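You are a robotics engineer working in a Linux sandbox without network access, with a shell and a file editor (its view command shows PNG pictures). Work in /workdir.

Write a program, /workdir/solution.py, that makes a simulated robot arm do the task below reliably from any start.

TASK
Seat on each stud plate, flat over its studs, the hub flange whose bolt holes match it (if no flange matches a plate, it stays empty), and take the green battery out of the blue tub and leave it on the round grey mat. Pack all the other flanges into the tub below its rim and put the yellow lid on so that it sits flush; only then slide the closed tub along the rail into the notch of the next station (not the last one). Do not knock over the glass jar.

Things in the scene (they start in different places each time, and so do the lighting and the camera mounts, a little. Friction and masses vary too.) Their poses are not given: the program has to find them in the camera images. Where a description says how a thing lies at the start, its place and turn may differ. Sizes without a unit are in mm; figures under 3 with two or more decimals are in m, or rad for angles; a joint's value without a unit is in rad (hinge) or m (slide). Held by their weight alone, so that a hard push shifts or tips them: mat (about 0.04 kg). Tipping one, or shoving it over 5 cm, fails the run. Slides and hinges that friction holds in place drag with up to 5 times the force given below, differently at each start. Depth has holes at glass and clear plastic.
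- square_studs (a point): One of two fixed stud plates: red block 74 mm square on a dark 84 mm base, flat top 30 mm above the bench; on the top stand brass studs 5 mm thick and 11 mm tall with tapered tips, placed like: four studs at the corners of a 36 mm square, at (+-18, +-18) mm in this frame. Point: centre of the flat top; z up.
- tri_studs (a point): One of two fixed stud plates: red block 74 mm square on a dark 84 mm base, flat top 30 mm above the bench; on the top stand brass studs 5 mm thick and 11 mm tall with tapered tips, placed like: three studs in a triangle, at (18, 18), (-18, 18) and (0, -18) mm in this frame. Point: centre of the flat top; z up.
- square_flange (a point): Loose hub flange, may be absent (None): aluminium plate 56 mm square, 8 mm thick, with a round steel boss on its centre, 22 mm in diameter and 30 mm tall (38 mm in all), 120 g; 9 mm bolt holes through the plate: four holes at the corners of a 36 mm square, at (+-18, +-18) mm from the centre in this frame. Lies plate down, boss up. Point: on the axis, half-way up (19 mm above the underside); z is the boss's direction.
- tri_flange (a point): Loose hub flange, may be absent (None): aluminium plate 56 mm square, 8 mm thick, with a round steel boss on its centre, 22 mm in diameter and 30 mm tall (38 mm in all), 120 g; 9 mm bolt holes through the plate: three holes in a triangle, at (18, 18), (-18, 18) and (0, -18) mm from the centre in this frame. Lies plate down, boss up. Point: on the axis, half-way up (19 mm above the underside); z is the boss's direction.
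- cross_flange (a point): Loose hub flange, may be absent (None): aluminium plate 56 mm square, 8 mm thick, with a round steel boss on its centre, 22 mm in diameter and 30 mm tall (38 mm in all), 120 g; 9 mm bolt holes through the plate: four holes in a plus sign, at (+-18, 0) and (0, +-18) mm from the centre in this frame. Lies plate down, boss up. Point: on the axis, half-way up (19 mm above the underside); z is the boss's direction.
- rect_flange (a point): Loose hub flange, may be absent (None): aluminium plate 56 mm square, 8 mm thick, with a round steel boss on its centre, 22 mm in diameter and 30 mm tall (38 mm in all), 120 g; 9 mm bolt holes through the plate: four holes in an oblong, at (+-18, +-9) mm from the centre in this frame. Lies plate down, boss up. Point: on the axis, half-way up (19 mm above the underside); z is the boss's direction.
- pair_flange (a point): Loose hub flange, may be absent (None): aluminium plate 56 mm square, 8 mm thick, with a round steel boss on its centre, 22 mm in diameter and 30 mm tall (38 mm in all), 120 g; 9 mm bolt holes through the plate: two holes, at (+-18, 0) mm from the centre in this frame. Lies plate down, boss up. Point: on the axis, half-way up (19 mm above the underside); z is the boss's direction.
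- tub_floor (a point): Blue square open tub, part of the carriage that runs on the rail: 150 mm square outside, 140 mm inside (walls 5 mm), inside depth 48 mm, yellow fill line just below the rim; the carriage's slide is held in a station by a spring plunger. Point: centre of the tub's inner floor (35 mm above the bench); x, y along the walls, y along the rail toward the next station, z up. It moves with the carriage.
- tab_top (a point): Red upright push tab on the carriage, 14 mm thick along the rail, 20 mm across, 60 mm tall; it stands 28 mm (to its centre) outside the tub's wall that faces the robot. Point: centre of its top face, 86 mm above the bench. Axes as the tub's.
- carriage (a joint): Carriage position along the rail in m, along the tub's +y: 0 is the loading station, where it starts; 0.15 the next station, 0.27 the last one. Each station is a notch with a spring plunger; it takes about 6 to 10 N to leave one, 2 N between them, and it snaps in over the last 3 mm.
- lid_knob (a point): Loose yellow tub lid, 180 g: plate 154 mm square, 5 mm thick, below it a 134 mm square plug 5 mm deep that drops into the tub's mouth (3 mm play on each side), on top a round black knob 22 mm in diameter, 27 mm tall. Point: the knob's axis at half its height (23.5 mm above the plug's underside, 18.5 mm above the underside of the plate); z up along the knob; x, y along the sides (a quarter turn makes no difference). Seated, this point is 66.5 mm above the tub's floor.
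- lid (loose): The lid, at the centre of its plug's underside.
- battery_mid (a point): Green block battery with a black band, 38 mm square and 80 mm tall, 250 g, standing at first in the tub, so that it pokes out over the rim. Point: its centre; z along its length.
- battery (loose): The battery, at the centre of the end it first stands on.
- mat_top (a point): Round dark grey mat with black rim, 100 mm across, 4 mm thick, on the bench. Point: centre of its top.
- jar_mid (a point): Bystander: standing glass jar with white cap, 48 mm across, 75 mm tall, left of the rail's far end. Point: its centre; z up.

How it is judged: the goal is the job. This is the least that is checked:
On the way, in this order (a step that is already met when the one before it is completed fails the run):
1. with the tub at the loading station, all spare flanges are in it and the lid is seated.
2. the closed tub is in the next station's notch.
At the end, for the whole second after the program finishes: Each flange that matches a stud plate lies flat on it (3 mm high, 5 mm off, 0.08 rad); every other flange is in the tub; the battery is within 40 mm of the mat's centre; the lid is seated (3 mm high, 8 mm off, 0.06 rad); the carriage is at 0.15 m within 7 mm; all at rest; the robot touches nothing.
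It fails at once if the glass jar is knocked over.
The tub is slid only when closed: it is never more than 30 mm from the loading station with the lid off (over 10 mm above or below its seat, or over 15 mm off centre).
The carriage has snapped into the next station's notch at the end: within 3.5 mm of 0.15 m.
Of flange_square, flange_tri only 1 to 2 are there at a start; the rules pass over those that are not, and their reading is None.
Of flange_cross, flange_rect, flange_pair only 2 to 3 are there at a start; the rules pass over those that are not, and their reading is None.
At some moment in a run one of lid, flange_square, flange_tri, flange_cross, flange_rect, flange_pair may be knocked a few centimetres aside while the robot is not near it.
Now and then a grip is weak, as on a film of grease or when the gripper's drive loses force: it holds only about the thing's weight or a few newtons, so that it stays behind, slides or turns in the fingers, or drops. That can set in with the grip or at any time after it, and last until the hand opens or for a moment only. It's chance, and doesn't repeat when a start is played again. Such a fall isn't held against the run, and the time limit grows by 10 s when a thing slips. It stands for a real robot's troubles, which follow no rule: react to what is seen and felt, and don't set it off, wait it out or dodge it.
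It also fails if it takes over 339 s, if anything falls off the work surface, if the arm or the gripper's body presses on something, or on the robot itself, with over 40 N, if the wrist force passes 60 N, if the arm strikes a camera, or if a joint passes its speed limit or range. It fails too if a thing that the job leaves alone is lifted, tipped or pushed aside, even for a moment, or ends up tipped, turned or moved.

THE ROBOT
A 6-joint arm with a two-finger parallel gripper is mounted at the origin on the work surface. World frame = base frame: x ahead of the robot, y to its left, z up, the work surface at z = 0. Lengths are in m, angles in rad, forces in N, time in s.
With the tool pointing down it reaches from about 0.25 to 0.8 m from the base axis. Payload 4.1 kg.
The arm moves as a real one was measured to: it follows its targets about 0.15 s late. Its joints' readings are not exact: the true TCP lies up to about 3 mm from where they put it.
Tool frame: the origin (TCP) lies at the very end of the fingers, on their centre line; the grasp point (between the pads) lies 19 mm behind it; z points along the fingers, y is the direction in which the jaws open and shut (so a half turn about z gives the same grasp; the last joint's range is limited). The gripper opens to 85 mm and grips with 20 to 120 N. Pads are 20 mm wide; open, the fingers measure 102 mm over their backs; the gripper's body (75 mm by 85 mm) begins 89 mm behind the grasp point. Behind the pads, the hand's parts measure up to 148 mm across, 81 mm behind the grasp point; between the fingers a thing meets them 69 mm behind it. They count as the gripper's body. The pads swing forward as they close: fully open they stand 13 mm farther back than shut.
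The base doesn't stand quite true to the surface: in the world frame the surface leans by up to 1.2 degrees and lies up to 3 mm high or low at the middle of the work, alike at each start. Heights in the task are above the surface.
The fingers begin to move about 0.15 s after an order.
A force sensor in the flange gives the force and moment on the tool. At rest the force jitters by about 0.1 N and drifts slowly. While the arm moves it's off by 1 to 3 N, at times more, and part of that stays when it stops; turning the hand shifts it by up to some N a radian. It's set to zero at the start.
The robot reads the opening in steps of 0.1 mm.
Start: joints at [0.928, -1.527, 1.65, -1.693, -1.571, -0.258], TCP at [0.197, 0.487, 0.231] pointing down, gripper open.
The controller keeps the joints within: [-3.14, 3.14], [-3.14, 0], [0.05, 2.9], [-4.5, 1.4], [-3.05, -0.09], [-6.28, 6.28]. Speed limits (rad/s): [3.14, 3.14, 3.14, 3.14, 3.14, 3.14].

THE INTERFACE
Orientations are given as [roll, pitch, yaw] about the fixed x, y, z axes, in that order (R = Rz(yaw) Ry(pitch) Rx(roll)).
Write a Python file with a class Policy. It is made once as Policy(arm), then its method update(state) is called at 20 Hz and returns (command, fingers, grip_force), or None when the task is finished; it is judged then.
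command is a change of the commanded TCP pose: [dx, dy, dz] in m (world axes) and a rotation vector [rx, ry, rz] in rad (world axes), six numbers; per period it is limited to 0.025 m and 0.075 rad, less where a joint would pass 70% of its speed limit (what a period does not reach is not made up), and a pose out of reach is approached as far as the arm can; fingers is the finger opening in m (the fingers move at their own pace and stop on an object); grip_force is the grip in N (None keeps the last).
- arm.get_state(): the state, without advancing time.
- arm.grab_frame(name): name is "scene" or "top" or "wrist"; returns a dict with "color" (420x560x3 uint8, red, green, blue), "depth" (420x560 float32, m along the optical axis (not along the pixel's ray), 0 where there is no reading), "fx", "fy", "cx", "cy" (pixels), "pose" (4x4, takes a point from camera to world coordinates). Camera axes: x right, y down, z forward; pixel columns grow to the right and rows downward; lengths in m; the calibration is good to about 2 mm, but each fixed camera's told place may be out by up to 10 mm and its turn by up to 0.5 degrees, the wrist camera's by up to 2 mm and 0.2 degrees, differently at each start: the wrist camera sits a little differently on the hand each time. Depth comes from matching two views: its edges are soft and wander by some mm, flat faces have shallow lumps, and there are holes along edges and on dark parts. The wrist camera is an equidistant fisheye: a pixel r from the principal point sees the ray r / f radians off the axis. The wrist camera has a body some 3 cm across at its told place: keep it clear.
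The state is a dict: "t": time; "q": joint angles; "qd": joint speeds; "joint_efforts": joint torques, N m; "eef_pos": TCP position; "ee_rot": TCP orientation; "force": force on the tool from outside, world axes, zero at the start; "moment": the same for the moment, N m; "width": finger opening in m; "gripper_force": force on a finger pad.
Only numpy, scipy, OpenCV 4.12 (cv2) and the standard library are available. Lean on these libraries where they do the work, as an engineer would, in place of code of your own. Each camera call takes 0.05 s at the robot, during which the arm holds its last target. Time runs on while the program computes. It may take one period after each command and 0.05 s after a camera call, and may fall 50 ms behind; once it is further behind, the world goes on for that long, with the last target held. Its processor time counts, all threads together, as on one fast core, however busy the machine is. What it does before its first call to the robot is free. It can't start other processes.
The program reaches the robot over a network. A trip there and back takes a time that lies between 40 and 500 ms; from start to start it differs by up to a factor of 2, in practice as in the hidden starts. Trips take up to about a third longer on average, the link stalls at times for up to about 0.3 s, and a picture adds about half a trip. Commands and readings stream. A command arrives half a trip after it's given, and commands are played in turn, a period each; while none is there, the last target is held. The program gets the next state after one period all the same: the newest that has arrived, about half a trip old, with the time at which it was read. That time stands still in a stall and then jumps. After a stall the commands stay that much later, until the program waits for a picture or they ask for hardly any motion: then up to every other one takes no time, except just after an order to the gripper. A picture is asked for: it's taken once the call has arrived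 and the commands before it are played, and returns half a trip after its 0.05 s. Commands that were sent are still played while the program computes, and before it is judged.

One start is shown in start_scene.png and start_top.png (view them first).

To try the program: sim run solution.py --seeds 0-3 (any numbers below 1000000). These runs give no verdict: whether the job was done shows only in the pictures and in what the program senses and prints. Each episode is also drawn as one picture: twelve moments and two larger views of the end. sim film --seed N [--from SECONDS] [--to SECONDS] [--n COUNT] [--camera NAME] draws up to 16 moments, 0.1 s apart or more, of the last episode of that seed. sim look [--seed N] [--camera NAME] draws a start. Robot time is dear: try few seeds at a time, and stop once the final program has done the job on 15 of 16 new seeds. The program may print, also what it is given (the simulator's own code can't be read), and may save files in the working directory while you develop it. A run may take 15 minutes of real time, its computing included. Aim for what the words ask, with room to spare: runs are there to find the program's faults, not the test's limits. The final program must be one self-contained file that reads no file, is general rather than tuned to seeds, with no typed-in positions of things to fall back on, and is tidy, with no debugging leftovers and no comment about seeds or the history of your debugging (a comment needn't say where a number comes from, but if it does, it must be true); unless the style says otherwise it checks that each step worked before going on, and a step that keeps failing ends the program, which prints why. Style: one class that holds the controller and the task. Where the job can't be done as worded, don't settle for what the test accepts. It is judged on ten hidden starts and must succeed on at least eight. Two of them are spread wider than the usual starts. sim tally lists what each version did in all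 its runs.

```bash
cd /workdir; ls -la; sim --help; nproc; python3 -V
```

View /workdir/start_scene.png

View /workdir/start_top.png

```text
total 652
drwxr-xr-x  3 agent agent   4096 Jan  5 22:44 .
drwxr-xr-x 23 root  root    4096 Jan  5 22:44 ..
drwxr-xr-x  2 agent agent   4096 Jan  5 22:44 pics
-rw-r--r--  1 agent agent 340704 Jan  1  1970 start_scene.png
-rw-r--r--  1 agent agent 310551 Jan  1  1970 start_top.png
usage: sim [-h] {run,look,film,tally} ...

positional arguments:
  {run,look,film,tally}

options:
  -h, --help            show this help message and exit
4
Python 3.13.15
```

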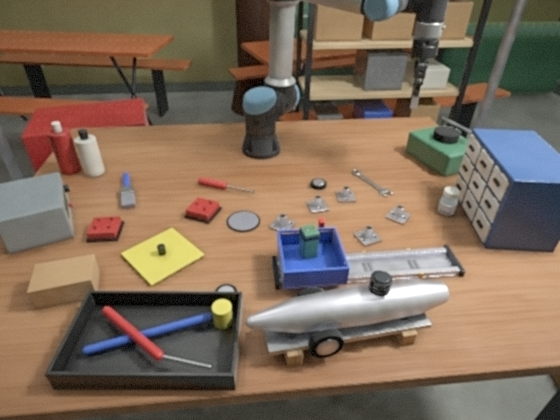

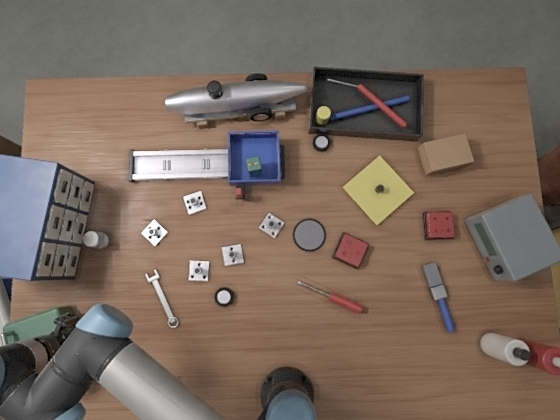

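```bash
cd /workdir; for c in run look film tally; do sim $c --help; done; python3 -c "import scipy, cv2, numpy; print(scipy.__version__, cv2.__version__, numpy.__version__)"; python3 -c "import matplotlib"; for s in 1 2 3 4 5 6; do sim look --seed $s --camera top; done; sim look --seed 0 --camera wrist; ls pics
```

```text
usage: sim run [-h] [--seeds SEEDS] [--film] program

positional arguments:
  program

options:
  -h, --help     show this help message and exit
  --seeds SEEDS
  --film
usage: sim look [-h] [--seed SEED] [--camera CAMERA]

options:
  -h, --help       show this help message and exit
  --seed SEED
  --camera CAMERA
usage: sim film [-h] [--seed SEED] [--from START] [--to STOP] [--n N]
                [--camera CAMERA]

options:
  -h, --help       show this help message and exit
  --seed SEED
  --from START
  --to STOP
  --n N
  --camera CAMERA
usage: sim tally [-h] [program]

positional arguments:
  program

options:
  -h, --help  show this help message and exit
1.16.1 4.12.0 2.3.5
picture: /workdir/pics/look_1.png
picture: /workdir/pics/look_2.png
picture: /workdir/pics/look_3.png
picture: /workdir/pics/look_4.png
picture: /workdir/pics/look_5.png
picture: /workdir/pics/look_6.png
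picture: /workdir/pics/look_7.png
look_1.png
look_2.png
look_3.png
look_4.png
look_5.png
look_6.png
look_7.png
Traceback (most recent call last):
  File "<string>", line 1, in <module>
    import matplotlib
ModuleNotFoundError: No module named 'matplotlib'
```

```bash
cd /workdir; python3 -c "
import cv2,numpy as np
im=[cv2.imread(f'pics/look_{i}.png') for i in range(1,7)]
print(im[0].shape)
cv2.imwrite('m.png',np.vstack([np.hstack(im[:3]),np.hstack(im[3:])]))"
```

View /workdir/m.png

View /workdir/pics/look_7.png

```text
(420, 560, 3)
```

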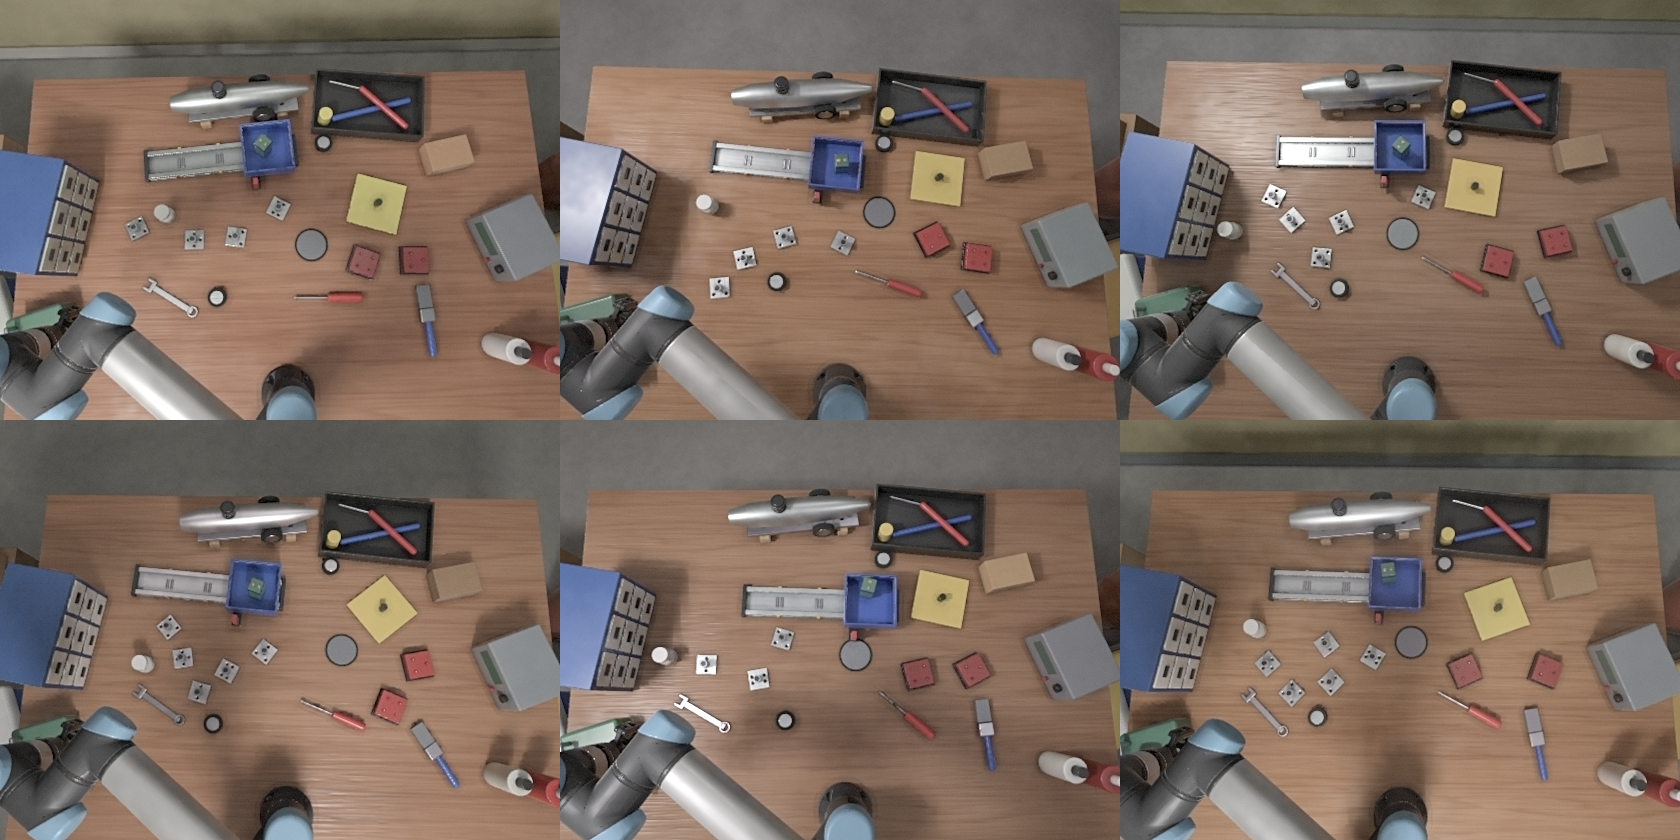

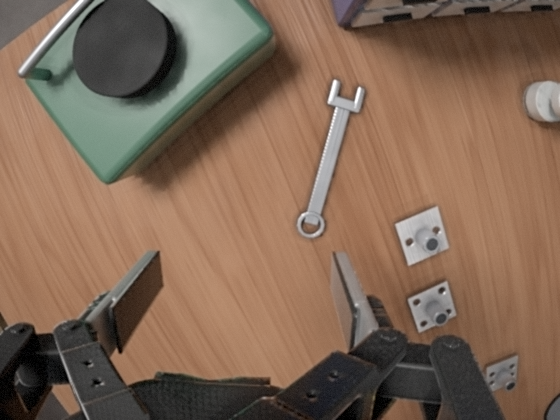

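```bash
cd /workdir; mkdir -p d; cat > probe0.py <<'E'
import numpy as np, pickle
np.set_printoptions(precision=4,suppress=True,linewidth=150)
class Policy:
    def __init__(s,arm):
        s.arm=arm; s.n=0
    def update(s,st):
        if s.n==0:
            print(st)
            fr={}
            for n in ('top','scene','wrist'):
                fr[n]=s.arm.grab_frame(n); print(n,{k:v for k,v in fr[n].items() if k not in('color','depth')}, s.arm.get_state()['t'])
            pickle.dump((st,fr),open('d/start.pkl','wb'))
        s.n+=1
        print(s.n,round(st['t'],3),np.array(st['eef_pos']),round(st['width'],4),np.array(st['force']),st['gripper_force'])
        if s.n>50: return None
        return ([0.005 if 3<s.n<14 else 0,0,0,0,0,0],0.085 if s.n<20 else 0,40)
E
sim run probe0.py --seeds 0
```

```text
seed 0: ran (5.08 s)
  peaks (forces smoothed over 0.04 s; joint_speed as a share of its limit): {'wrist_N': 0.7, 'joint_speed': 0.05}
  printed:
    {'t': 0.0, 'q': array([ 0.9279, -1.5271,  1.6496, -1.6932, -1.5708, -0.2581]), 'qd': array([ 0.0005, -0.0003, -0.0012,  0.0003, -0.0015, -0.0001]), 'joint_efforts': array([ -0.0627, -24.2588, -23.0056,  -2.5832,   0.0075,   0.0171]), 'eef_pos': array([0.1971, 0.4866, 0.2312]), 'ee_rot': array([-3.1416,  0.0001,  1.186 ]), 'force': array([0., 0., 0.]), 'moment': array([-0.    , -0.0006,  0.0004]), 'gripper_force': 0.0, 'width': 0.085412}
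    top {'fx': 407.7176665540521, 'fy': 407.7176665540521, 'cx': 274.1997746046342, 'cy': 209.79544506549303, 'pose': array([[-0.0101, -0.9871,  0.1598,  0.3315],
           [-0.9998,  0.0073, -0.018 ,  0.0428],
           [ 0.0166, -0.1599, -0.987 ,  1.2076],
           [ 0.    ,  0.    ,  0.    ,  1.    ]])} 0.2583
    scene {'fx': 387.319340599318, 'fy': 387.319340599318, 'cx': 276.8541897790283, 'cy': 208.12706784243073, 'pose': array([[ 0.1447,  0.5904, -0.794 ,  1.3696],
           [ 0.9895, -0.0925,  0.1115, -0.0838],
           [-0.0077, -0.8018, -0.5975,  0.7342],
           [ 0.    ,  0.    ,  0.    ,  1.    ]])} 0.6667
    wrist {'fx': 384.17423588309725, 'fy': 384.17423588309725, 'cx': 283.3675361046124, 'cy': 209.85369084110025, 'pose': array([[ 0.9275, -0.3622, -0.0925,  0.2436],
           [-0.3738, -0.8986, -0.2298,  0.5484],
           [ 0.0002,  0.2477, -0.9688,  0.4202],
           [ 0.    ,  0.    ,  0.    ,  1.    ]])} 1.0
    1 0.0 [0.1971 0.4866 0.2312] 0.0854 [0. 0. 0.] 0.0
    2 1.05 [0.1971 0.4866 0.2312] 0.0854 [-0.1278 -0.195  -0.0731] 0.0
    3 1.083 [0.1971 0.4866 0.2312] 0.0854 [ 0.0272 -0.102  -0.0743] 0.0
    4 1.133 [0.1971 0.4866 0.2312] 0.0854 [0.1099 0.1015 0.0416] 0.0
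    5 1.242 [0.1971 0.4866 0.2312] 0.0854 [-0.0727  0.0814 -0.0013] 0.0
    6 1.283 [0.1971 0.4866 0.2312] 0.0854 [ 0.1738 -0.114  -0.0075] 0.0
    7 1.333 [0.1971 0.4866 0.2312] 0.0854 [-0.0442  0.0944  0.0316] 0.0
    8 1.383 [0.1971 0.4866 0.2312] 0.0854 [-0.1023 -0.1068  0.0287] 0.0
    9 1.425 [0.1971 0.4866 0.2312] 0.085 [ 0.0265  0.2393 -0.0487] 0.0
    10 1.467 [0.1973 0.4866 0.2312] 0.085 [-0.7462  0.1138  0.0665] 0.0
    11 1.517 [0.1987 0.4866 0.2312] 0.085 [-0.9377  0.4034 -0.0563] 0.0
    12 1.55 [0.2005 0.4866 0.2312] 0.085 [-1.0455  0.2597 -0.0958] 0.0
    13 1.6 [0.2041 0.4867 0.2312] 0.085 [-0.7845  0.8892 -0.3085] 0.0
    14 1.675 [0.2107 0.4867 0.2312] 0.085 [-0.9823  0.0031 -0.1327] 0.0
    15 1.7 [0.213  0.4867 0.2312] 0.085 [-0.7547 -0.038  -0.2213] 0.0
    16 1.75 [0.2178 0.4867 0.2312] 0.085 [-0.2342  0.667  -0.6629] 0.0
    17 1.842 [0.2268 0.4867 0.2312] 0.085 [-0.6438  0.1281 -0.2641] 0.0
    18 1.875 [0.2301 0.4867 0.2312] 0.085 [-0.505   0.213  -0.2078] 0.0
    19 1.9 [0.2326 0.4867 0.2312] 0.085 [-0.1398  0.0604 -0.1439] 0.0
    20 1.95 [0.2376 0.4867 0.2312] 0.085 [ 0.7792  0.3966 -0.3054] 0.0
    21 1.992 [0.2411 0.4866 0.2312] 0.085 [ 0.5143  0.4941 -0.1748] 0.0
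    22 2.042 [0.2439 0.4866 0.2312] 0.085 [ 0.3435  0.264  -0.4673] 0.0
    23 2.125 [0.246  0.4866 0.2311] 0.085 [-0.7161  0.144  -0.5153] 0.0
    24 2.183 [0.2466 0.4866 0.2311] 0.085 [-0.6886  0.4821 -0.3289] 0.0
    25 2.242 [0.2469 0.4866 0.2311] 0.085 [-0.7335  0.1925 -0.2274] 0.0
    26 2.292 [0.247  0.4866 0.2311] 0.085 [-0.9618  0.5865 -0.4844] 0.0
    27 2.317 [0.247  0.4866 0.2311] 0.085 [-0.684   0.386  -0.3649] 0.0
    28 2.35 [0.247  0.4866 0.2312] 0.085 [-0.7013  0.1237 -0.1388] 0.0
    29 2.4 [0.247  0.4866 0.2311] 0.085 [-0.7576  0.5172 -0.3613] 0.0
    30 2.475 [0.2471 0.4866 0.2312] 0.0753 [-0.7559  0.1911 -0.8659] 0.0
    31 2.533 [0.2471 0.4866 0.2312] 0.0665 [-1.0211  0.2983 -0.3754] 0.0
    32 2.583 [0.2471 0.4866 0.2312] 0.0591 [-0.5153  0.38   -0.631 ] 0.0
    33 2.617 [0.2471 0.4866 0.2312] 0.0541 [-0.6636  0.3346 -0.6314] 0.0
    34 2.667 [0.2471 0.4866 0.2312] 0.0466 [-0.7803  0.2763 -0.5108] 0.0
    35 2.733 [0.2471 0.4866 0.2311] 0.0365 [-0.8417  0.3636 -0.5188] 0.0
    36 2.767 [0.2471 0.4866 0.2312] 0.0316 [-0.6025  0.5364 -0.5212] 0.0
    37 2.792 [0.2471 0.4866 0.2311] 0.0279 [-0.6784  0.4983 -0.4583] 0.0
    38 2.842 [0.2471 0.4866 0.2312] 0.0203 [-0.5055  0.2618 -0.5452] 0.0
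    39 2.933 [0.2471 0.4866 0.2312] 0.0066 [-0.5957  0.2215 -0.4924] 0.0
    40 2.95 [0.2471 0.4866 0.2311] 0.0041 [-0.7909  0.3077 -0.5212] 0.0
    41 3.0 [0.2471 0.4866 0.2312] 0.0001 [-0.6564 -0.0883 -0.4394] 0.0
    42 3.067 [0.2471 0.4866 0.2311] 0.0 [-0.8153  0.2299 -0.3603] 0.0
    43 3.117 [0.2471 0.4866 0.2312] 0.0 [-0.5478  0.0326 -0.4908] 0.0
    44 3.175 [0.2471 0.4866 0.2312] 0.0 [-0.7941  0.2604 -0.5631] 0.0
    45 3.225 [0.2471 0.4866 0.2312] 0.0 [-0.5493  0.161  -0.4284] 0.0
    46 3.275 [0.2471 0.4866 0.2312] 0.0 [-0.7315  0.449  -0.6589] 0.0
    47 3.3 [0.2471 0.4866 0.2312] 0.0 [-0.6457  0.3262 -0.4852] 0.0
    48 3.325 [0.2471 0.4866 0.2312] 0.0 [-0.6536  0.2446 -0.3877] 0.0
    49 3.375 [0.2471 0.4866 0.2312] 0.0 [-0.7851  0.1846 -0.4341] 0.0
    50 3.483 [0.2471 0.4866 0.2311] 0.0 [-0.7237  0.2252 -0.3101] 0.0
    51 3.492 [0.2471 0.4866 0.2312] 0.0 [-0.7242  0.3165 -0.2907] 0.0
seed 0 drawn, picture: /workdir/pics/film_1_0.png
1 run
```

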